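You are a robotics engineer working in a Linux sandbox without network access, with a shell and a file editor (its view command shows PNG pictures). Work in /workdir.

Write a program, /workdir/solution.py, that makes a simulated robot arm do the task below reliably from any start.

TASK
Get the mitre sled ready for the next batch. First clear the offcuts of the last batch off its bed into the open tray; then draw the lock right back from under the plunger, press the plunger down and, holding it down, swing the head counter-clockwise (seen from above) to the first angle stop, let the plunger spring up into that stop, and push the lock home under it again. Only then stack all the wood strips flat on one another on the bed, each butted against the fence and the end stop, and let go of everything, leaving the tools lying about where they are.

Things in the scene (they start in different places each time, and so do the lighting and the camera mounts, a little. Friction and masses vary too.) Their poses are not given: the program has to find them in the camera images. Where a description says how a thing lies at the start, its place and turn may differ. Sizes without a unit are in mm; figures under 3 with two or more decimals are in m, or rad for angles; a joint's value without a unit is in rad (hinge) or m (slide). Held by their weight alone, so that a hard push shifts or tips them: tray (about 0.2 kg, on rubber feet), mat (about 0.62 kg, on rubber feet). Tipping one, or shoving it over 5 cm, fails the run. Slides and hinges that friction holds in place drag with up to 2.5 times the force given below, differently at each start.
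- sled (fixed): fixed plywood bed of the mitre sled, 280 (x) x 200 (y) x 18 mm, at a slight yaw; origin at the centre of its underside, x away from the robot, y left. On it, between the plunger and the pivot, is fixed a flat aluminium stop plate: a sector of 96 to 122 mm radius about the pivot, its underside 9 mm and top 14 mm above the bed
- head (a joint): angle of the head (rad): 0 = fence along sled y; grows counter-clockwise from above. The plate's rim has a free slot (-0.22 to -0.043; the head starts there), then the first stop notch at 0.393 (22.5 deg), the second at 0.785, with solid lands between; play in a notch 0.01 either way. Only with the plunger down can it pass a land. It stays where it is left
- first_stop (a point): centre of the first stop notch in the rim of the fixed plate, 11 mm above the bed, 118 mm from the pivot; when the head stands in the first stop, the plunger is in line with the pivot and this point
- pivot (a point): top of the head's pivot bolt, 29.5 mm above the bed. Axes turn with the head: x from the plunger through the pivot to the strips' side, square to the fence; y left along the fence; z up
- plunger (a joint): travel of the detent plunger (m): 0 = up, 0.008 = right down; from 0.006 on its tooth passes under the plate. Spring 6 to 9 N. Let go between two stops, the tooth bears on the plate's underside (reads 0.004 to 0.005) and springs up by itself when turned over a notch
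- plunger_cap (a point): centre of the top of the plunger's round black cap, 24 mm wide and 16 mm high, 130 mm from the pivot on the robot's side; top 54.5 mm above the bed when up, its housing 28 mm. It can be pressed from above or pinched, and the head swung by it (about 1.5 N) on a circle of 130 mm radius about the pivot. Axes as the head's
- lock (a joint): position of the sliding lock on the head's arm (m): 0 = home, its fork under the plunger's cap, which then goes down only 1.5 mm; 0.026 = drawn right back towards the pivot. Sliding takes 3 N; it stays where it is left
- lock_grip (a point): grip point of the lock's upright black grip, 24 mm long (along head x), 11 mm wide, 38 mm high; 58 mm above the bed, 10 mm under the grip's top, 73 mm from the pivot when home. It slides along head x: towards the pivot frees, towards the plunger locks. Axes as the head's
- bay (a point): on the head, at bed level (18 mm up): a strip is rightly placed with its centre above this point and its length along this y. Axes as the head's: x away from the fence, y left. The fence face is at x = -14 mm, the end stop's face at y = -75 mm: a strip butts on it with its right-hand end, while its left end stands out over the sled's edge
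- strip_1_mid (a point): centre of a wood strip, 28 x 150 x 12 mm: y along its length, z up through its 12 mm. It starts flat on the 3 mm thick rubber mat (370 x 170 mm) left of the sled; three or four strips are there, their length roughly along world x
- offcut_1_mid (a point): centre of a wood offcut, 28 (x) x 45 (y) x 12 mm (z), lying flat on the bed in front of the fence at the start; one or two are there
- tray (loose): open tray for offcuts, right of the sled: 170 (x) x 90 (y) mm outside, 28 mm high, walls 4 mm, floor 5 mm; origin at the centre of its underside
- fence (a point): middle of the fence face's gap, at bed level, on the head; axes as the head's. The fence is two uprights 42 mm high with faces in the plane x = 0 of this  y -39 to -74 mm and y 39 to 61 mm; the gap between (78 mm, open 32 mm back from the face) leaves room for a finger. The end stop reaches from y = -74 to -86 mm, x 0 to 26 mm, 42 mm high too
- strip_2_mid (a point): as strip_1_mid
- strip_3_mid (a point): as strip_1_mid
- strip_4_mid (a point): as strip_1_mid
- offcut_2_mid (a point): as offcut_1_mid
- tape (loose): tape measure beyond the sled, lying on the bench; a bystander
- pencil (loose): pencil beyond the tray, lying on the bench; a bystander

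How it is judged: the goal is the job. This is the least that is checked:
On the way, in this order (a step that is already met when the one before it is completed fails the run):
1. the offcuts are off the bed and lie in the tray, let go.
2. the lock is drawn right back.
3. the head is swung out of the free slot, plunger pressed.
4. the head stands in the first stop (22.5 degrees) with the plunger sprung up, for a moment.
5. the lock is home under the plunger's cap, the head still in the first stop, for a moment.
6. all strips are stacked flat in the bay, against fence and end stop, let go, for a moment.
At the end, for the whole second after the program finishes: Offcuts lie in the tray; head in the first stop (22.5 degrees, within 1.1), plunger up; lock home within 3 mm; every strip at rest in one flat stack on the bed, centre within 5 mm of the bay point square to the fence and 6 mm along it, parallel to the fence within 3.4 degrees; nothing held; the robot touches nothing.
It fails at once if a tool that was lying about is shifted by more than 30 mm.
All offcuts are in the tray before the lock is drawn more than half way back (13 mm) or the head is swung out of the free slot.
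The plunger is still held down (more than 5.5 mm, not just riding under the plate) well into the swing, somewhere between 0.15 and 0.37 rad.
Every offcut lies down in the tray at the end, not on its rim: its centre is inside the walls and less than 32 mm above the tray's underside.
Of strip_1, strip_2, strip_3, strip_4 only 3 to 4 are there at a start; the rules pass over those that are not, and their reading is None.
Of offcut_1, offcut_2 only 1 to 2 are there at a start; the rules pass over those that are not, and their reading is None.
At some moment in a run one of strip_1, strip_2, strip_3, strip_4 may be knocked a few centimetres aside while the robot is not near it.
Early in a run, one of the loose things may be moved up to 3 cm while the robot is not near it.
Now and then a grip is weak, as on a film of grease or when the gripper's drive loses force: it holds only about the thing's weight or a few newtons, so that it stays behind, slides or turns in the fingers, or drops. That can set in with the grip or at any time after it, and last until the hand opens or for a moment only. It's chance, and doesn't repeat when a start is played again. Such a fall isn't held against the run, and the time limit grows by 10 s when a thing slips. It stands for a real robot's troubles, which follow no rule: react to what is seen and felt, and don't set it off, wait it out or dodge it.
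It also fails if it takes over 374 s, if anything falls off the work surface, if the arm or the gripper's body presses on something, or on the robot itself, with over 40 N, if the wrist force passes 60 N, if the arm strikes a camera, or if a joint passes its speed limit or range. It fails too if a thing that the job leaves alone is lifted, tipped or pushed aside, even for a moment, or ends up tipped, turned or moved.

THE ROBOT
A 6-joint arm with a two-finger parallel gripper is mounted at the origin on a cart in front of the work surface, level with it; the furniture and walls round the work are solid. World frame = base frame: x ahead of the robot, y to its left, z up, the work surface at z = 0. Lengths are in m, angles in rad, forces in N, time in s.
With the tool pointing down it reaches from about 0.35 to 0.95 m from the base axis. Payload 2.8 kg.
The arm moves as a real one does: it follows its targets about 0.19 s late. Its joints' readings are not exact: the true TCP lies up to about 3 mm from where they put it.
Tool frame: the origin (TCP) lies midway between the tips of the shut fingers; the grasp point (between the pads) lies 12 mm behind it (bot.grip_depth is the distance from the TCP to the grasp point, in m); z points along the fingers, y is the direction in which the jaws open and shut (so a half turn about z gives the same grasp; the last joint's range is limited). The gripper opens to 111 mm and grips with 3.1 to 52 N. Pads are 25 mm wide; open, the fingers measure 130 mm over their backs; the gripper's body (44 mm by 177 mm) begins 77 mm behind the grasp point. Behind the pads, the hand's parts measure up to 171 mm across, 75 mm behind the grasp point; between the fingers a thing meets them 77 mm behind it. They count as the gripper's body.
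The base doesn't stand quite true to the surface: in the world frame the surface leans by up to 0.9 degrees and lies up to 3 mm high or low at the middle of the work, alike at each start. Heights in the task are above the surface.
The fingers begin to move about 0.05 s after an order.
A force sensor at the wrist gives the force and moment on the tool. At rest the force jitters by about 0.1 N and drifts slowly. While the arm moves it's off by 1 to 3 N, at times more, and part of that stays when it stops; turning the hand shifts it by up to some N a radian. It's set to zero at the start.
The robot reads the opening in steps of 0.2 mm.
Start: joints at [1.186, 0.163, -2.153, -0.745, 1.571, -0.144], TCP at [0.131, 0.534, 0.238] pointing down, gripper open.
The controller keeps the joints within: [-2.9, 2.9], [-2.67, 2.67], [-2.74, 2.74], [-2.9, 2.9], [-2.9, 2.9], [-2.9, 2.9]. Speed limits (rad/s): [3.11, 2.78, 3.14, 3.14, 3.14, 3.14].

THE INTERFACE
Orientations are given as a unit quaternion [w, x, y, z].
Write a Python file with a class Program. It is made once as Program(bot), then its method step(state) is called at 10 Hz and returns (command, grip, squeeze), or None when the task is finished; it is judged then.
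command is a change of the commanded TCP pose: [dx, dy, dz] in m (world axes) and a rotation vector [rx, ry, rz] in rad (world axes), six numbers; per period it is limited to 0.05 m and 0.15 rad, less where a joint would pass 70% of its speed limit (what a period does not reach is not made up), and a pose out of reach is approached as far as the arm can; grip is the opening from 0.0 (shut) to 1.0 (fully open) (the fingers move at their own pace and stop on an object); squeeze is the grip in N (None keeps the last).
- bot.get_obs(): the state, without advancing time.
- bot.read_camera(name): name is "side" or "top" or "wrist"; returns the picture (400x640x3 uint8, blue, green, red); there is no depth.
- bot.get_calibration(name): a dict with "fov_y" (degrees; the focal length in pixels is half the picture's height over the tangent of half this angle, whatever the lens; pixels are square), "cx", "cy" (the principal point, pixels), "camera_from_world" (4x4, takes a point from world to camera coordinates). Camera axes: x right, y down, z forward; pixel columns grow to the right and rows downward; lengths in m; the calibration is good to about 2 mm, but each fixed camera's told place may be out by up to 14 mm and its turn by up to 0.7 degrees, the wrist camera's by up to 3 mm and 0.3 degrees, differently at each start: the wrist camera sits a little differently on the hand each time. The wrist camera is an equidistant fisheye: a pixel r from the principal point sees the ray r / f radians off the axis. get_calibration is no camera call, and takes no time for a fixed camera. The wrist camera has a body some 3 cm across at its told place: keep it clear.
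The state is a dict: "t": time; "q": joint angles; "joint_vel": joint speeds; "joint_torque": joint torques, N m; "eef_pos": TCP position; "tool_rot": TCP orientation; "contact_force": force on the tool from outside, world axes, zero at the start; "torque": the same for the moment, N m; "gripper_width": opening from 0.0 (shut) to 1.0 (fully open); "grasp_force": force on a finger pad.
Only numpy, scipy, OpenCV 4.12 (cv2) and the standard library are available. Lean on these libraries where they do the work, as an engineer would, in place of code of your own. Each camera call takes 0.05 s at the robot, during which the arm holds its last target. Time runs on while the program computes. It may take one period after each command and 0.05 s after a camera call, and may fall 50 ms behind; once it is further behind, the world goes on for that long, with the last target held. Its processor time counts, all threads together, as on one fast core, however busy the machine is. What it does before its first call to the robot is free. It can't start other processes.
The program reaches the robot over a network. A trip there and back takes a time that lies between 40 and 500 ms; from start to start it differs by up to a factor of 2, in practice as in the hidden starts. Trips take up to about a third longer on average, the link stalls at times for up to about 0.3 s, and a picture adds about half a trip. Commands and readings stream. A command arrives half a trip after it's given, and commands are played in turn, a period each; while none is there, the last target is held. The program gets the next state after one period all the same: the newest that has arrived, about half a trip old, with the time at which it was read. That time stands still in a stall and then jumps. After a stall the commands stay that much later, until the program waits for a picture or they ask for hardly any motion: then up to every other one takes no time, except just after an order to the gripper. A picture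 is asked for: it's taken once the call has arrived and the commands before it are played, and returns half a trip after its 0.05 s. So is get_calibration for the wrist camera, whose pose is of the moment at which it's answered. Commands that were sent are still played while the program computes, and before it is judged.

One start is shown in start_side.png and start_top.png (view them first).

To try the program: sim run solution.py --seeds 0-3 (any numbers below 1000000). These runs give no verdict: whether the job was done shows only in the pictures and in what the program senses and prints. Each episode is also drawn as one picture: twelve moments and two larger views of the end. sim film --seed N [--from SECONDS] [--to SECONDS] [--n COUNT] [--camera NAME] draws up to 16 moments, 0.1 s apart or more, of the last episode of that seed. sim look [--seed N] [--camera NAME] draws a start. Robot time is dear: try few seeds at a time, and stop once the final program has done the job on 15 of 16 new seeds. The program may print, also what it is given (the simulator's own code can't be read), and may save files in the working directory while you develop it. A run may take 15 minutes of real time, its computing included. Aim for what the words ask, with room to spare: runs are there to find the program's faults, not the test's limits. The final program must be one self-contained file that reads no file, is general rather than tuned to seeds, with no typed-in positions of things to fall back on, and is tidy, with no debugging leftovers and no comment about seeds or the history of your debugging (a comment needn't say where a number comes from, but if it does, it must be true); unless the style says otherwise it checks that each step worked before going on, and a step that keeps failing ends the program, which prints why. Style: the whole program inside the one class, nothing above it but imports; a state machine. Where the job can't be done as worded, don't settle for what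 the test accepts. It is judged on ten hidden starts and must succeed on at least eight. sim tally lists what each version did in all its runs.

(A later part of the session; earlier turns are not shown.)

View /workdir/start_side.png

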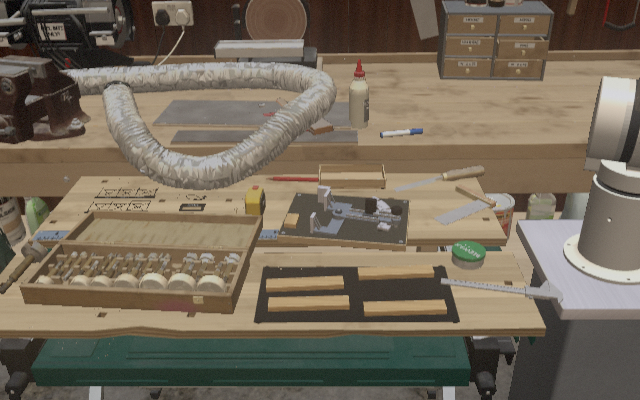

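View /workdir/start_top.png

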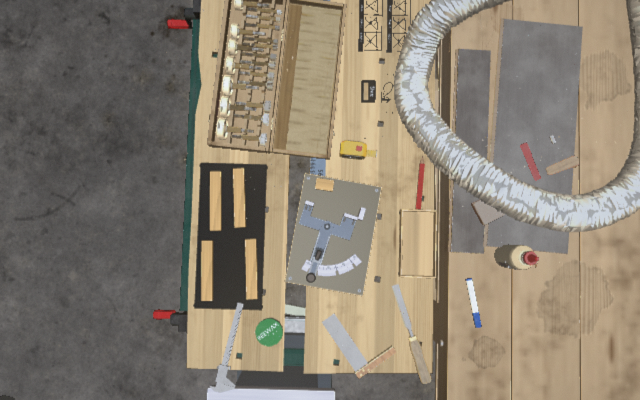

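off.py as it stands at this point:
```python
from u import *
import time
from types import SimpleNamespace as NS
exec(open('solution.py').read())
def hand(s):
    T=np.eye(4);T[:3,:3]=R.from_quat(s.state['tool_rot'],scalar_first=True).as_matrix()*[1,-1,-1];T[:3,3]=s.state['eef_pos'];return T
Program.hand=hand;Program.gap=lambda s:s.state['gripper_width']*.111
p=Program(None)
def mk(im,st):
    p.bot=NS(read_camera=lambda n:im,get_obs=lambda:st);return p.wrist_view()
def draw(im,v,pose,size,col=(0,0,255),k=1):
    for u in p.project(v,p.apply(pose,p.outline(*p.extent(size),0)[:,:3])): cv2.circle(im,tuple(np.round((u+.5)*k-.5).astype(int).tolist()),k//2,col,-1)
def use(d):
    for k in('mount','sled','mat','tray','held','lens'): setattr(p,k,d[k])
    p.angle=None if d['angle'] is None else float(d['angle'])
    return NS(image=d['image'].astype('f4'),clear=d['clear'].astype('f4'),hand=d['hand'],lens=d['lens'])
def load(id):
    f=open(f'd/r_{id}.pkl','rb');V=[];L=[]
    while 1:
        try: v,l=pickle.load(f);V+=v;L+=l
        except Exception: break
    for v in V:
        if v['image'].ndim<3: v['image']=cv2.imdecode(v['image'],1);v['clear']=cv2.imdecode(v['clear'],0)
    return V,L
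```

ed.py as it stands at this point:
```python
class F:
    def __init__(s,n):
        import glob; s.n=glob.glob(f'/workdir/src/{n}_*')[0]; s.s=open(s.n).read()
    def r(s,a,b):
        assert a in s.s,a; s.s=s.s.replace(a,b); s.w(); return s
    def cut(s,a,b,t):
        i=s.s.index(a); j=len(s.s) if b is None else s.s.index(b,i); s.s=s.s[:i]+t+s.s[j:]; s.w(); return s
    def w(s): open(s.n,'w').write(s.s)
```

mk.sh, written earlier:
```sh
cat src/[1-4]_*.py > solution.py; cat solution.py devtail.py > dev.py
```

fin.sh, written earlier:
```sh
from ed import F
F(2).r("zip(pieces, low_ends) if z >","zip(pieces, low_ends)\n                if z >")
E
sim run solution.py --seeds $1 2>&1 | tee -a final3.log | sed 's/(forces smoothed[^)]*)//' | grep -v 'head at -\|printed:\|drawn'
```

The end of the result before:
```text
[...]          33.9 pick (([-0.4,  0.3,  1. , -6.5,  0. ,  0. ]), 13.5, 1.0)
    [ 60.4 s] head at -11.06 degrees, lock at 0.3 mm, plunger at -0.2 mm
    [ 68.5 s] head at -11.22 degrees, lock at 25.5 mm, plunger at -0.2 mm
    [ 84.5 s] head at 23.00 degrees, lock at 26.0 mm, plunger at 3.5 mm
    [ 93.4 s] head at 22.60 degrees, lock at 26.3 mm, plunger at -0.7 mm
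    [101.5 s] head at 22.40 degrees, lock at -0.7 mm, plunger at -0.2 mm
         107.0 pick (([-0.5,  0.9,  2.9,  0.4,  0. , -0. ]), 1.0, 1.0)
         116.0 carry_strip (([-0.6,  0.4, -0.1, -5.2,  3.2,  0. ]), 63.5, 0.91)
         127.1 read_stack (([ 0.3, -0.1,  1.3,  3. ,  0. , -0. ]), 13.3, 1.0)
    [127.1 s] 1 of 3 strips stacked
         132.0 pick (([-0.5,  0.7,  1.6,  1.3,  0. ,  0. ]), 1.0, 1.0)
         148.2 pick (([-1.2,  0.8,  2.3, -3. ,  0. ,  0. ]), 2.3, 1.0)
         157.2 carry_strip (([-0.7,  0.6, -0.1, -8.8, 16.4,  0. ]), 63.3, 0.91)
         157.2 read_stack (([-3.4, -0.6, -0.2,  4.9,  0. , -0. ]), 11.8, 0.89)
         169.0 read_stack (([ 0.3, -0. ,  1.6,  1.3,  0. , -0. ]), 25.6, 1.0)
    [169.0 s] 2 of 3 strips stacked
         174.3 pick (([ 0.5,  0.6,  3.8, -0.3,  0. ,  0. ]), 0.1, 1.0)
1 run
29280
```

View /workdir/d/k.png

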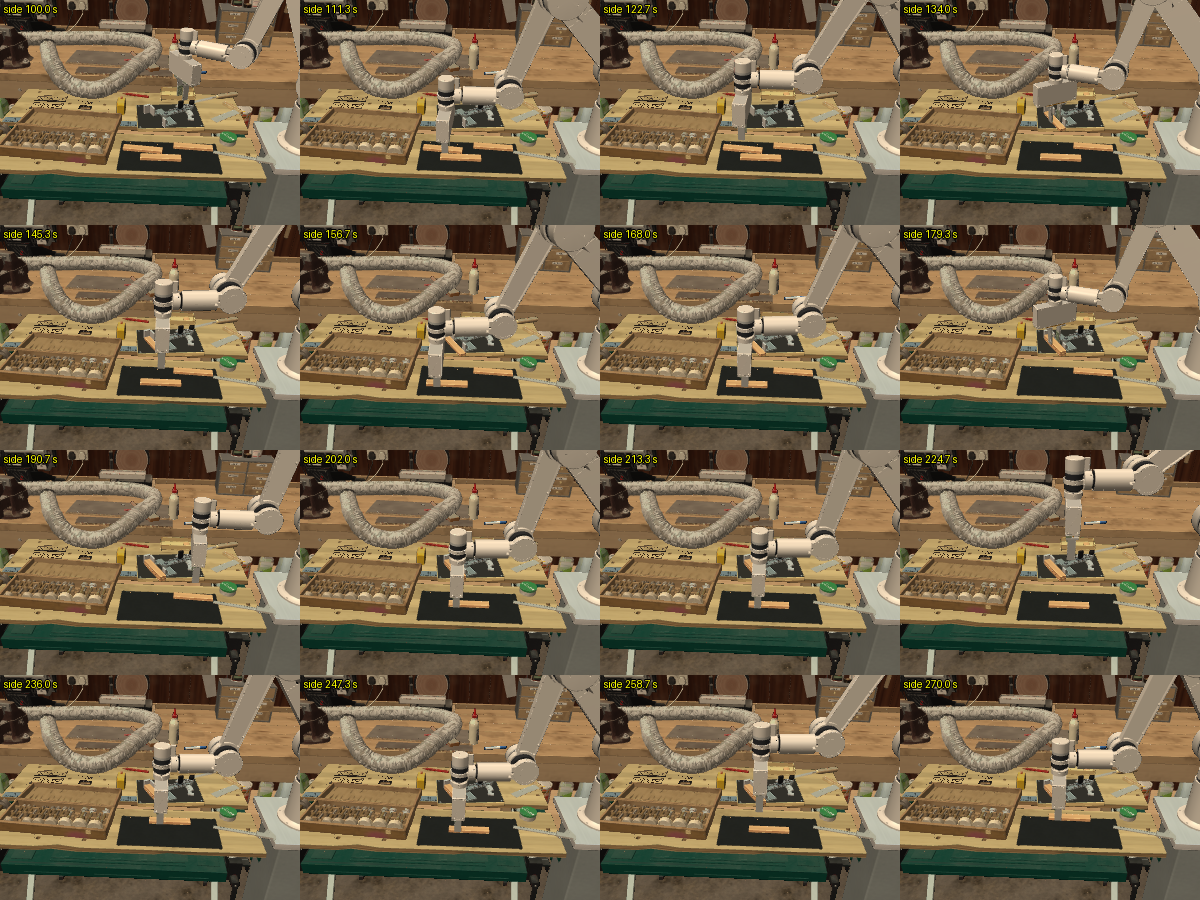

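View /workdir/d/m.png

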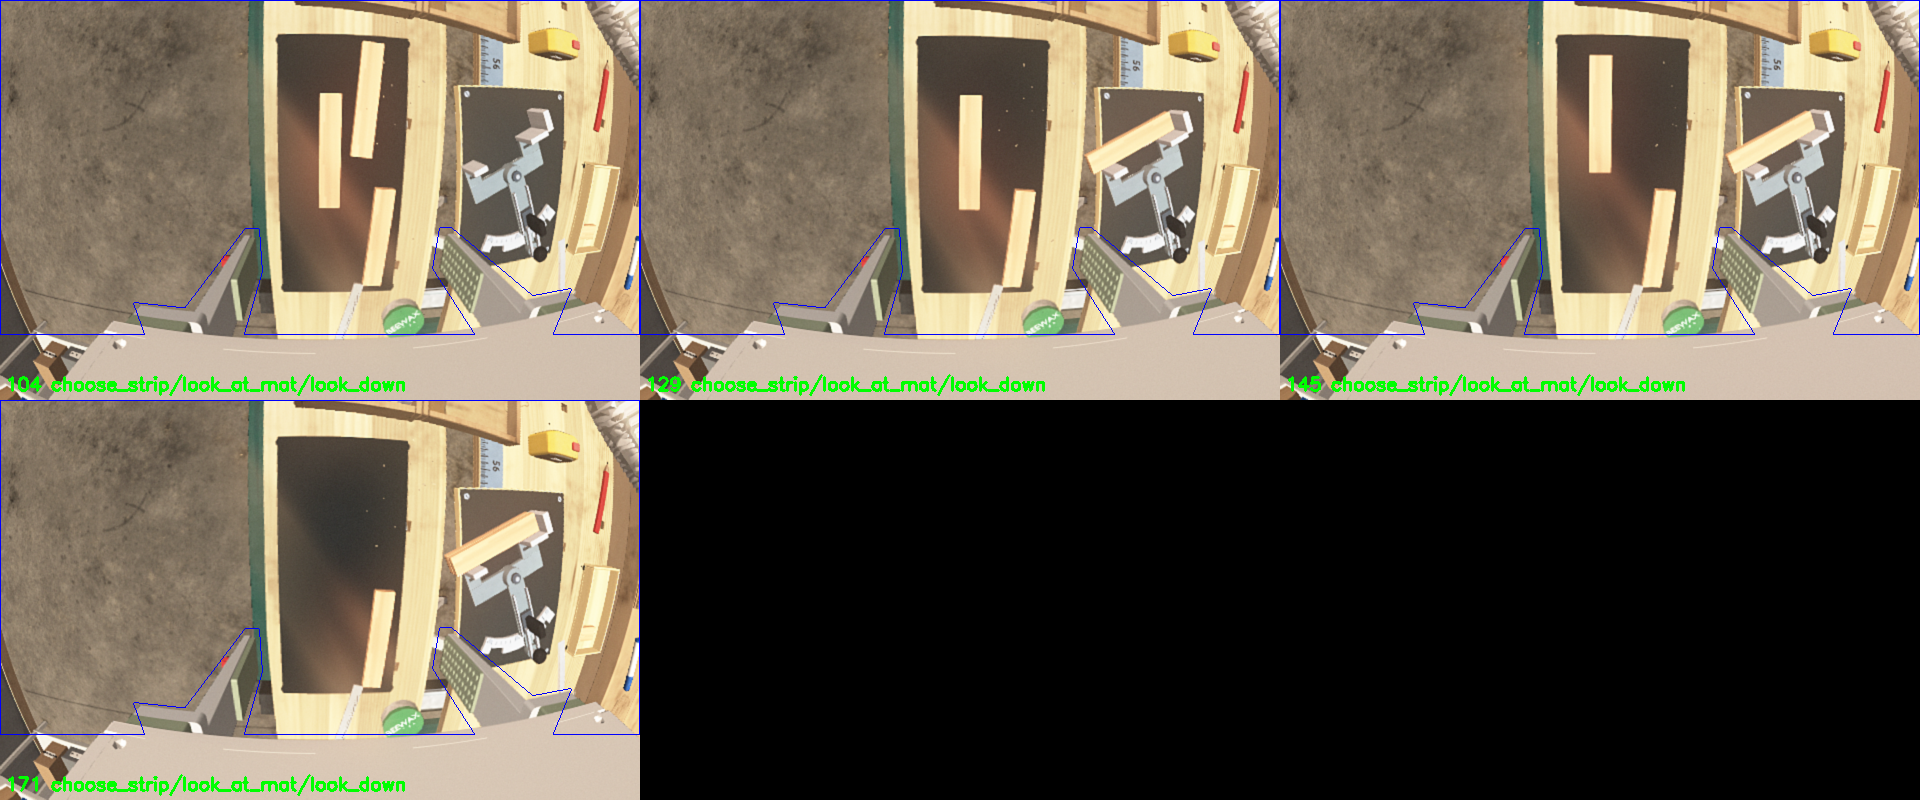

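```bash
cd /workdir && cat > t15.py <<'E'
from off import *
import glob
for id in [f[4:-4] for f in glob.glob('d/r_*.pkl')]:
  V,L=load(id)
  if len(V)<15: continue
  rel=[];fl=[];bed=[];sh=[];st=[]
  for d in V:
    v=use(d)
    if 'choose_strip' in d['tag']:
      P=[q for q in p.find_pieces([v],p.mat,.28,p.STRIP,[-.003],p.LYING) if p.over(q.pose,p.mat,p.MAT)]
      if not P: continue
      B=[p.colours(v,q.pose,p.grid(*p.extent(q.size,-.003),0,.002))[...,1] for q in P]
      rel.append(min(np.percentile(b,5) for b in B)/max(np.median(b) for b in B))
      for q in P: p.hide_box(v,q.pose,p.extent(q.size,.005),-.012,0)
      g=p.project(v,p.apply(p.mat,p.grid(-.165,.17,-.07,.07,0,.002)));c=p.sample(v.image,g)[p.sample(v.clear,g)>.99]
      fl.append(np.percentile(c[:,1],99)/min(np.median(b) for b in B))
    if ('check_stack' in d['tag'] or 'carry' in d['tag']) and int(d['stacked']):
      k=int(d['stacked']);g=p.project(v,p.apply(p.bay(k),p.grid(0,.06,-.008,.008,0,.002)));st.append(np.median(p.sample(v.image,g).reshape(-1,3),0))
      p.hide_box(v,p.bay(0),p.extent(p.STRIP,.004),0,k*.012)
      if 'carry' in d['tag']: p.hide_box(v,v.hand@p.held,p.extent(p.STRIP,.006),-.012,0)
      for b in p.UPRIGHTS: p.hide_box(v,p.head_at(p.angle),b,0,.042)
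      G=p.grid(0,*p.extent(p.BED,-.006)[1:],0,.001);sh.append(p.wood_share(v,p.sled,G,50))
      g=p.project(v,p.apply(p.sled,G));c=p.sample(v.image,g)[p.sample(v.clear,g)>.99];bed.append(c[np.argsort(c[:,2]-c[:,0])[int(len(c)*.99)]])
  if rel and bed: print(id,'wood/wood %.2f'%min(rel),'mat/wood',np.round(sorted(fl)[-3:],2),'bed99',max(bed,key=lambda c:c[2]-c[0]).round(),'share %.4f'%max(sh),'darkest strip',min(st,key=sum).round())
E
python3 t15.py
```

```text
57032 wood/wood 0.93 mat/wood [0.32 0.32 0.33] bed99 [133. 143. 152.] share 0.0000 darkest strip [128. 171. 215.]
76888 wood/wood 0.96 mat/wood [0.29 0.3 ] bed99 [ 74.  95. 113.] share 0.0000 darkest strip [123. 196. 230.]
96032 wood/wood 0.95 mat/wood [0.18 0.18 0.19] bed99 [115. 123. 127.] share 0.0000 darkest strip [108. 154. 194.]
4128 wood/wood 0.94 mat/wood [0.29 0.29 0.29] bed99 [103. 113. 123.] share 0.0000 darkest strip [131. 185. 220.]
96864 wood/wood 0.92 mat/wood [0.2 0.2 0.2] bed99 [83. 92. 93.] share 0.0000 darkest strip [132. 178. 220.]
67984 wood/wood 0.97 mat/wood [0.25 0.25 0.26] bed99 [ 87.  97. 107.] share 0.0000 darkest strip [126. 170. 208.]
62128 wood/wood 0.97 mat/wood [0.2 0.2 0.2] bed99 [123. 128. 132.] share 0.0000 darkest strip [141. 188. 230.]
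29280 wood/wood 0.92 mat/wood [0.46 0.47 0.47] bed99 [ 75.  89. 104.] share 0.0000 darkest strip [143. 197. 236.]
10160 wood/wood 0.96 mat/wood [0.25 0.25 0.26] bed99 [ 94. 103. 112.] share 0.0000 darkest strip [117. 167. 206.]
38280 wood/wood 0.94 mat/wood [0.19 0.19] bed99 [ 95. 103. 106.] share 0.0000 darkest strip [ 95. 138. 165.]
1080 wood/wood 0.97 mat/wood [0.28 0.28 0.28] bed99 [109. 116. 119.] share 0.0000 darkest strip [122. 172. 214.]
63872 wood/wood 0.95 mat/wood [0.18 0.18 0.18] bed99 [127. 135. 137.] share 0.0000 darkest strip [115. 158. 198.]
33552 wood/wood 0.95 mat/wood [0.19 0.19 0.19] bed99 [100. 113. 120.] share 0.0000 darkest strip [101. 165. 204.]
66824 wood/wood 0.97 mat/wood [0.17 0.17 0.18] bed99 [ 97. 106. 111.] share 0.0000 darkest strip [123. 182. 221.]
1152 wood/wood 0.94 mat/wood [0.18 0.18 0.18] bed99 [128. 144. 152.] share 0.0000 darkest strip [137. 181. 211.]
68424 wood/wood 0.96 mat/wood [0.2 0.2 0.2] bed99 [111. 128. 139.] share 0.0000 darkest strip [138. 189. 226.]
29456 wood/wood 0.97 mat/wood [0.2  0.2  0.21] bed99 [117. 127. 132.] share 0.0000 darkest strip [149. 219. 247.]
45144 wood/wood 0.48 mat/wood [0.2  0.21 0.21] bed99 [71. 75. 79.] share 0.0000 darkest strip [119. 173. 229.]
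90896 wood/wood 0.97 mat/wood [0.18 0.18 0.19] bed99 [134. 139. 141.] share 0.0000 darkest strip [127. 189. 232.]
```

```bash
cd /workdir && python3 - <<'E' && sh mk.sh && md5sum solution.py && python3 - <<'E2' && sh fin.sh 301
from ed import F
F(2).r('''            wood = beside[self.is_wood(piece.view, self.project(piece.view, beside))]
''','''            face = self.colours(piece.view, piece.pose, self.grid(*self.extent(piece.size, -0.005), 0, 0.003))
            wood = beside[self.colours(piece.view, np.eye(4), beside)[..., 1] > 0.7 * np.median(face[..., 1])]
''').r("# On the dark mat any wood beside the piece is in the way, whether or not its outline was made out.","# On the dark mat anything about as bright as the piece is wood, even if its outline was not made out.")
F(4).r('''        return (red - blue > warmth) & (red > 130) & (green > 0.55 * red) & (blue > 0.25 * red)
''','''        warm = (red - blue > warmth) & (green - blue > warmth - 20)
        return warm & (red > 130) & (green > 0.55 * red) & (blue > 0.25 * red)
''')
E
from off import *
for id in (29280,96864,10160,4128,38280):
  V,L=load(id);o=[]
  for d in V:
    if 'choose_strip' in d['tag']:
      v=use(d);P=p.find_pieces([v],p.mat,.28,p.STRIP,[-.003],p.LYING);P=[q for q in P if q.height<.005]
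      o.append([tuple(int(min(x*1e3,99)) for x in p.plan_grip(q,P)) for q in P])
  print(id,o)
E2
```

```text
1773cce8872e9d81ae1ea951e321f7b2  solution.py
29280 [[(0, 12), (0, 17), (0, 99)], [(0, 99), (0, 99)], [(0, 99), (0, 99)], [(0, 99)]]
96864 [[(0, 28), (0, 28), (0, 1), (0, 1)], [(0, 99), (0, 1), (0, 1)], [(0, 1), (0, 1)], [(69, 99), (69, 99)], [(0, 99), (0, 91)], [(0, 99), (0, 99)], [(0, 99)]]
10160 [[(0, 31), (0, 30), (0, 1), (0, 1)], [(0, 31), (0, 30), (0, 1), (0, 1)], [(0, 99), (0, 1), (0, 1)], [(0, 1), (0, 1)], [(-64, 99), (69, 99)], [(0, 99), (0, 99)], [(0, 99)]]
4128 [[(0, 38), (0, 39), (0, 1), (0, 1)], [(0, 99), (0, 1), (0, 1)], [(0, 1), (0, 1)], [(-64, 83), (64, 99)], [(0, 99), (0, 99)], [(0, 99), (0, 99)]]
38280 [[(0, 99), (0, 99), (0, 15), (0, 15)], [(0, 99), (0, 15)], [(0, 15)], [(0, 15)], [(0, 15)]]
seed 301: ran (183.6 s, 5.16 s of it while the program computed)
  peaks : {'wrist_N': 31.05, 'joint_speed': 0.4}
    [ 84.5 s] head at 22.65 degrees, lock at 26.0 mm, plunger at -1.0 mm
    [ 92.6 s] head at 22.59 degrees, lock at -1.0 mm, plunger at -0.7 mm
    [118.0 s] 1 of 3 strips stacked
    [141.7 s] 2 of 3 strips stacked
    [153.1 s] pick_strip: The piece has left the fingers.
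    [156.6 s] 2 of 3 strips stacked
    [182.1 s] 3 of 3 strips stacked
    [182.1 s] done: 1 offcut(s) in the tray, head locked, 3 strips stacked
1 run
```

```bash
cd /workdir && md5sum solution.py; : > final3.log; sh fin.sh 400-403 | grep -v ' of . strips stacked$'
```

```text
1773cce8872e9d81ae1ea951e321f7b2  solution.py
seed 400: ran (222.22 s, 5.47 s of it while the program computed)
  peaks : {'wrist_N': 27.92, 'joint_speed': 0.4}
    [ 92.5 s] head at 22.89 degrees, lock at 25.5 mm, plunger at 4.3 mm
    [101.4 s] head at 22.47 degrees, lock at 25.8 mm, plunger at 0.8 mm
    [110.5 s] head at 22.48 degrees, lock at -0.5 mm, plunger at 0.0 mm
    [220.6 s] done: 1 offcut(s) in the tray, head locked, 4 strips stacked
seed 401: ran (230.06 s, 5.6 s of it while the program computed)
  peaks : {'wrist_N': 32.57, 'joint_speed': 0.41}
    [119.9 s] head at 22.58 degrees, lock at 25.5 mm, plunger at -0.7 mm
    [129.0 s] head at 22.60 degrees, lock at -0.5 mm, plunger at -0.7 mm
    [142.3 s] pick_strip: The piece has left the fingers.
    [228.5 s] done: 2 offcut(s) in the tray, head locked, 3 strips stacked
seed 402: ran (215.33 s, 5.57 s of it while the program computed)
  peaks : {'wrist_N': 30.12, 'joint_speed': 0.41}
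    [112.2 s] head at 22.53 degrees, lock at 26.0 mm, plunger at -1.2 mm
    [120.6 s] head at 22.44 degrees, lock at -0.5 mm, plunger at 0.0 mm
    [185.4 s] pick_strip: The piece has left the fingers.
    [213.8 s] done: 2 offcut(s) in the tray, head locked, 3 strips stacked
seed 403: ran (237.48 s, 6.03 s of it while the program computed)
  peaks : {'wrist_N': 28.5, 'joint_speed': 0.41}
    [108.5 s] head at 22.53 degrees, lock at 26.3 mm, plunger at -0.7 mm
    [116.9 s] head at 22.27 degrees, lock at -0.2 mm, plunger at -0.5 mm
    [128.9 s] the grip feels weak: putting the piece back to grip it afresh
    [235.9 s] done: 2 offcut(s) in the tray, head locked, 4 strips stacked
4 run
```

```bash
cd /workdir && sh fin.sh 404-407 | grep -v ' of . strips stacked$'
```

```text
seed 404: ran (182.07 s, 4.82 s of it while the program computed)
  peaks : {'wrist_N': 28.53, 'joint_speed': 0.42}
    [ 85.4 s] head at 22.11 degrees, lock at 26.0 mm, plunger at 4.3 mm
    [ 94.3 s] head at 22.53 degrees, lock at 26.0 mm, plunger at 0.0 mm
    [102.5 s] head at 22.29 degrees, lock at -0.7 mm, plunger at -0.2 mm
    [180.6 s] done: 1 offcut(s) in the tray, head locked, 3 strips stacked
seed 405: ran (234.67 s, 6.41 s of it while the program computed)
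  peaks : {'wrist_N': 29.81, 'joint_speed': 0.4}
    [113.4 s] head at 22.96 degrees, lock at 26.0 mm, plunger at 4.0 mm
    [121.9 s] head at 22.33 degrees, lock at 25.8 mm, plunger at -0.5 mm
    [130.3 s] head at 22.47 degrees, lock at 0.0 mm, plunger at -0.2 mm
    [233.0 s] done: 2 offcut(s) in the tray, head locked, 4 strips stacked
seed 406: ran (267.24 s, 6.41 s of it while the program computed)
  peaks : {'wrist_N': 31.64, 'joint_speed': 0.41}
    [110.4 s] head at 22.72 degrees, lock at 26.0 mm, plunger at 2.8 mm
    [118.9 s] head at 22.50 degrees, lock at 26.0 mm, plunger at 0.0 mm
    [127.4 s] head at 22.44 degrees, lock at -0.5 mm, plunger at 0.3 mm
    [157.2 s] a strip lies too close to another: pushing it out
    [228.2 s] the grip feels weak: putting the piece back to grip it afresh
    [265.8 s] done: 2 offcut(s) in the tray, head locked, 3 strips stacked
seed 407: ran (208.25 s, 5.36 s of it while the program computed)
  peaks : {'wrist_N': 30.0, 'joint_speed': 0.42}
    [ 87.4 s] head at 22.04 degrees, lock at 25.5 mm, plunger at 4.3 mm
    [ 96.6 s] head at 22.69 degrees, lock at 25.8 mm, plunger at -0.5 mm
    [105.4 s] head at 22.59 degrees, lock at 0.0 mm, plunger at -0.2 mm
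    [206.8 s] done: 1 offcut(s) in the tray, head locked, 4 strips stacked
4 run
```

```bash
cd /workdir && sh fin.sh 408-411 | grep -v ' of . strips stacked$'
```

```text
seed 408: ran (242.58 s, 6.57 s of it while the program computed)
  peaks : {'wrist_N': 28.08, 'joint_speed': 0.41}
    [108.8 s] head at 22.36 degrees, lock at 25.5 mm, plunger at 4.0 mm
    [117.3 s] head at 22.50 degrees, lock at 25.5 mm, plunger at 0.5 mm
    [125.7 s] head at 22.48 degrees, lock at -0.5 mm, plunger at -1.0 mm
    [241.1 s] done: 2 offcut(s) in the tray, head locked, 4 strips stacked
seed 409: ran (172.78 s, 4.77 s of it while the program computed)
  peaks : {'wrist_N': 31.63, 'joint_speed': 0.41}
    [ 79.1 s] head at 22.86 degrees, lock at 25.8 mm, plunger at 3.3 mm
    [ 87.8 s] head at 22.53 degrees, lock at 25.5 mm, plunger at -0.2 mm
    [ 96.1 s] head at 22.54 degrees, lock at -0.5 mm, plunger at -1.0 mm
    [171.3 s] done: 1 offcut(s) in the tray, head locked, 3 strips stacked
seed 410: ran (258.43 s, 15.73 s of it while the program computed)
  peaks : {'wrist_N': 30.74, 'joint_speed': 0.42}
    [115.8 s] head at 22.12 degrees, lock at 26.5 mm, plunger at 4.8 mm
    [125.1 s] head at 22.58 degrees, lock at 25.8 mm, plunger at -1.0 mm
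    [133.9 s] head at 22.50 degrees, lock at -0.5 mm, plunger at -0.5 mm
    [221.6 s] a strip lies too close to another: pushing it out
    [255.4 s] giving up in find_lost_strip: 3 of 4 strips are stacked, and no other is to be found
seed 411: ran (195.28 s, 4.73 s of it while the program computed)
  peaks : {'wrist_N': 35.67, 'joint_speed': 0.42}
    [ 93.5 s] head at 22.24 degrees, lock at 25.8 mm, plunger at 5.0 mm
    [102.8 s] head at 22.64 degrees, lock at 25.8 mm, plunger at 0.3 mm
    [111.9 s] head at 22.53 degrees, lock at -1.0 mm, plunger at -0.5 mm
    [193.7 s] done: 1 offcut(s) in the tray, head locked, 3 strips stacked
4 run
```

```bash
cd /workdir && sim tally | tail -1; cp pics/film_*_410.png d/m.png; sim film --seed 410 --from 216 --to 236 --n 9 --camera side; cp $(ls -t pics/part_*_410.png | head -1) d/k.png
```

View /workdir/d/m.png

View /workdir/d/k.png

```text
version 26, solution.py as it stands: 13 runs, on seeds 301,400-411; peak wrist force 36 N, highest fall 1 mm, largest shift of a thing to be left alone 1 mm
picture: /workdir/pics/part_14_410.png
```

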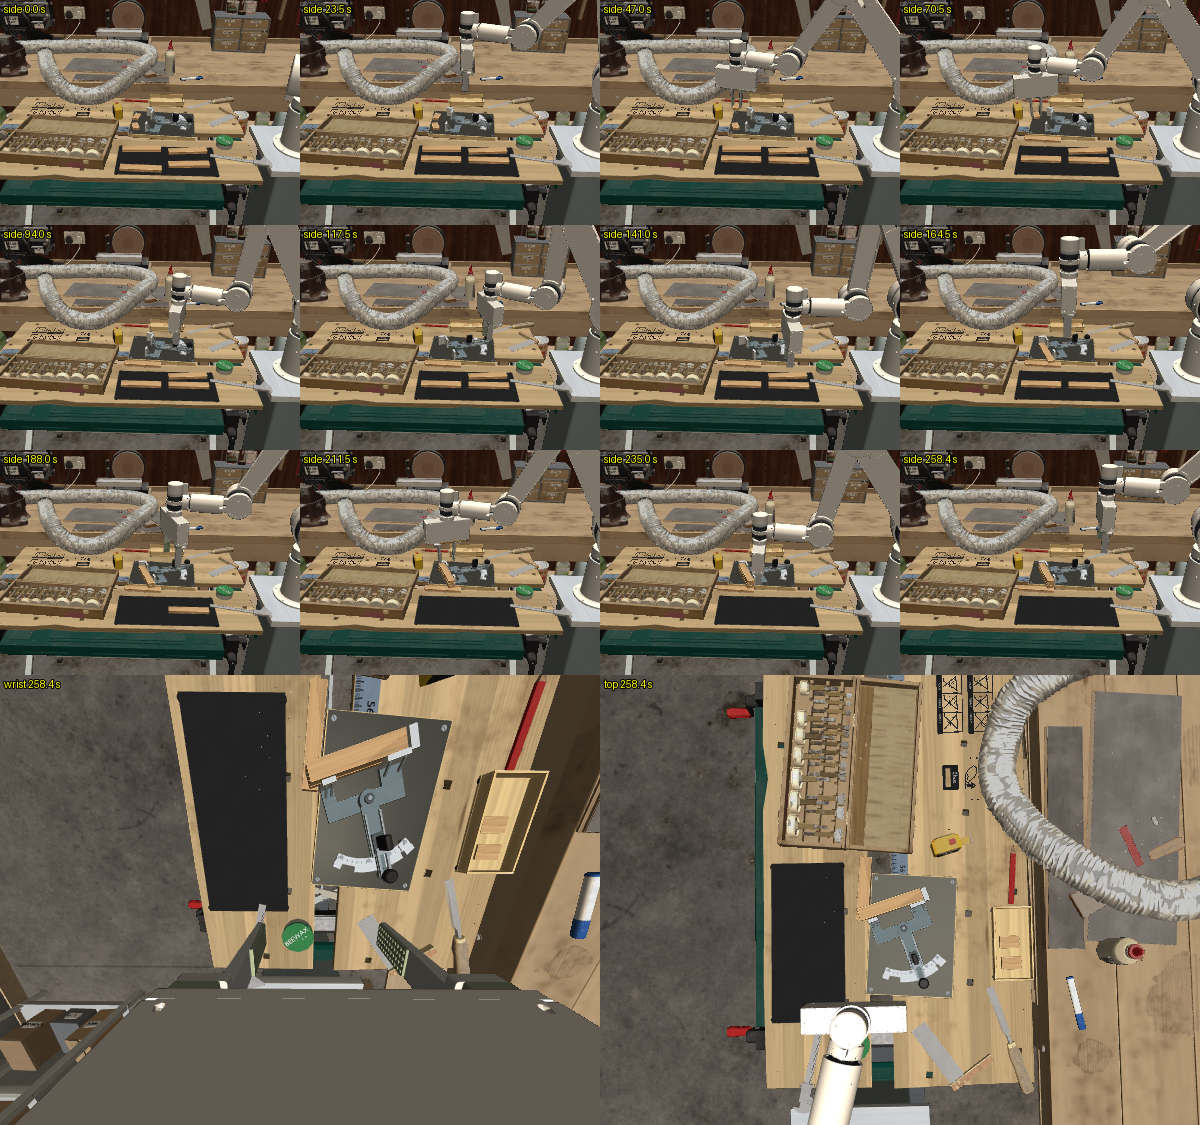

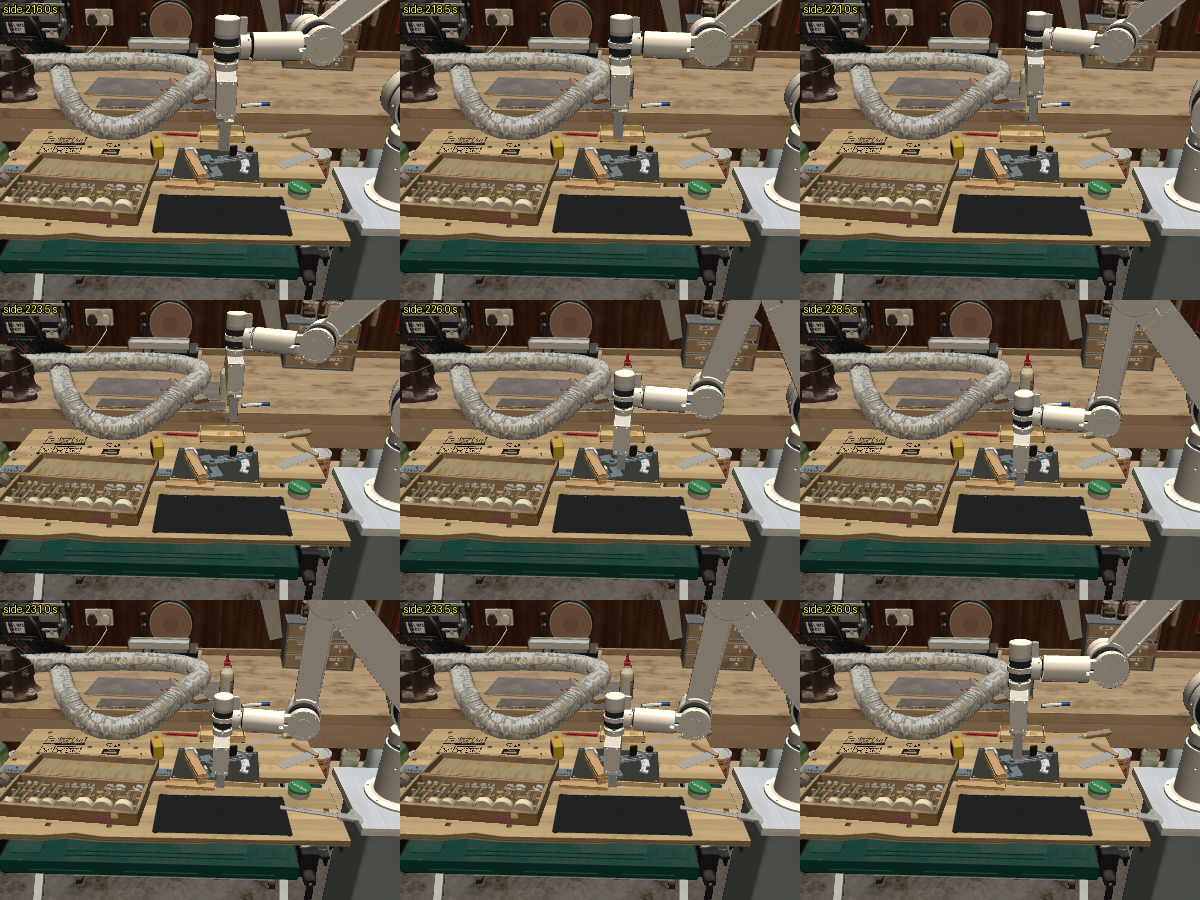

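```bash
cd /workdir && sh fin.sh 412-415 | grep -v ' of . strips stacked$'; python3 - <<'E'
import cv2,glob,numpy as np
ims=[]
for s in range(400,416):
    im=cv2.imread(glob.glob(f'pics/film_*_{s}.png')[0])
    a=cv2.resize(im[760:1000,250:570],None,fx=1.5,fy=1.5,interpolation=cv2.INTER_CUBIC);b=cv2.resize(im[810:1050,730:1050],None,fx=1.5,fy=1.5,interpolation=cv2.INTER_CUBIC)
    o=np.hstack([a,b]);cv2.putText(o,str(s),(5,25),0,.8,(0,255,0),2);ims.append(o)
for k in(0,1): cv2.imwrite(f'd/end{k}.png',np.vstack([np.hstack(ims[8*k+i:8*k+i+2]) for i in range(0,8,2)]))
E
sim tally | tail -1
```

View /workdir/d/end0.png

View /workdir/d/end1.png

```text
seed 412: ran (195.77 s, 4.9 s of it while the program computed)
  peaks : {'wrist_N': 27.85, 'joint_speed': 0.41}
    [ 92.2 s] head at 22.17 degrees, lock at 25.8 mm, plunger at 4.5 mm
    [101.4 s] head at 22.64 degrees, lock at 25.5 mm, plunger at 0.0 mm
    [110.6 s] head at 22.58 degrees, lock at -0.2 mm, plunger at 0.5 mm
    [194.2 s] done: 1 offcut(s) in the tray, head locked, 3 strips stacked
seed 413: ran (212.72 s, 5.67 s of it while the program computed)
  peaks : {'wrist_N': 29.24, 'joint_speed': 0.41}
    [ 91.6 s] head at 22.52 degrees, lock at 26.0 mm, plunger at -0.2 mm
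    [100.8 s] head at 22.50 degrees, lock at -0.2 mm, plunger at 0.5 mm
    [211.2 s] done: 1 offcut(s) in the tray, head locked, 4 strips stacked
seed 414: ran (192.07 s, 9.3 s of it while the program computed)
  peaks : {'wrist_N': 29.91, 'joint_speed': 0.42}
    [ 96.7 s] head at 22.36 degrees, lock at 25.5 mm, plunger at 3.5 mm
    [106.3 s] head at 22.51 degrees, lock at 25.5 mm, plunger at -0.7 mm
    [115.5 s] head at 22.36 degrees, lock at -0.2 mm, plunger at -0.2 mm
    [189.3 s] giving up in find_lost_strip: 2 of 3 strips are stacked, and no other is to be found
seed 415: ran (182.5 s, 4.72 s of it while the program computed)
  peaks : {'wrist_N': 30.09, 'joint_speed': 0.42}
    [ 85.9 s] head at 21.97 degrees, lock at 25.8 mm, plunger at 3.3 mm
    [ 95.4 s] head at 22.52 degrees, lock at 25.8 mm, plunger at -0.7 mm
    [103.8 s] head at 22.48 degrees, lock at -0.5 mm, plunger at -0.5 mm
    [180.9 s] done: 1 offcut(s) in the tray, head locked, 3 strips stacked
4 run
version 26, solution.py as it stands: 17 runs, on seeds 301,400-415; peak wrist force 36 N, highest fall 1 mm, largest shift of a thing to be left alone 1 mm
```

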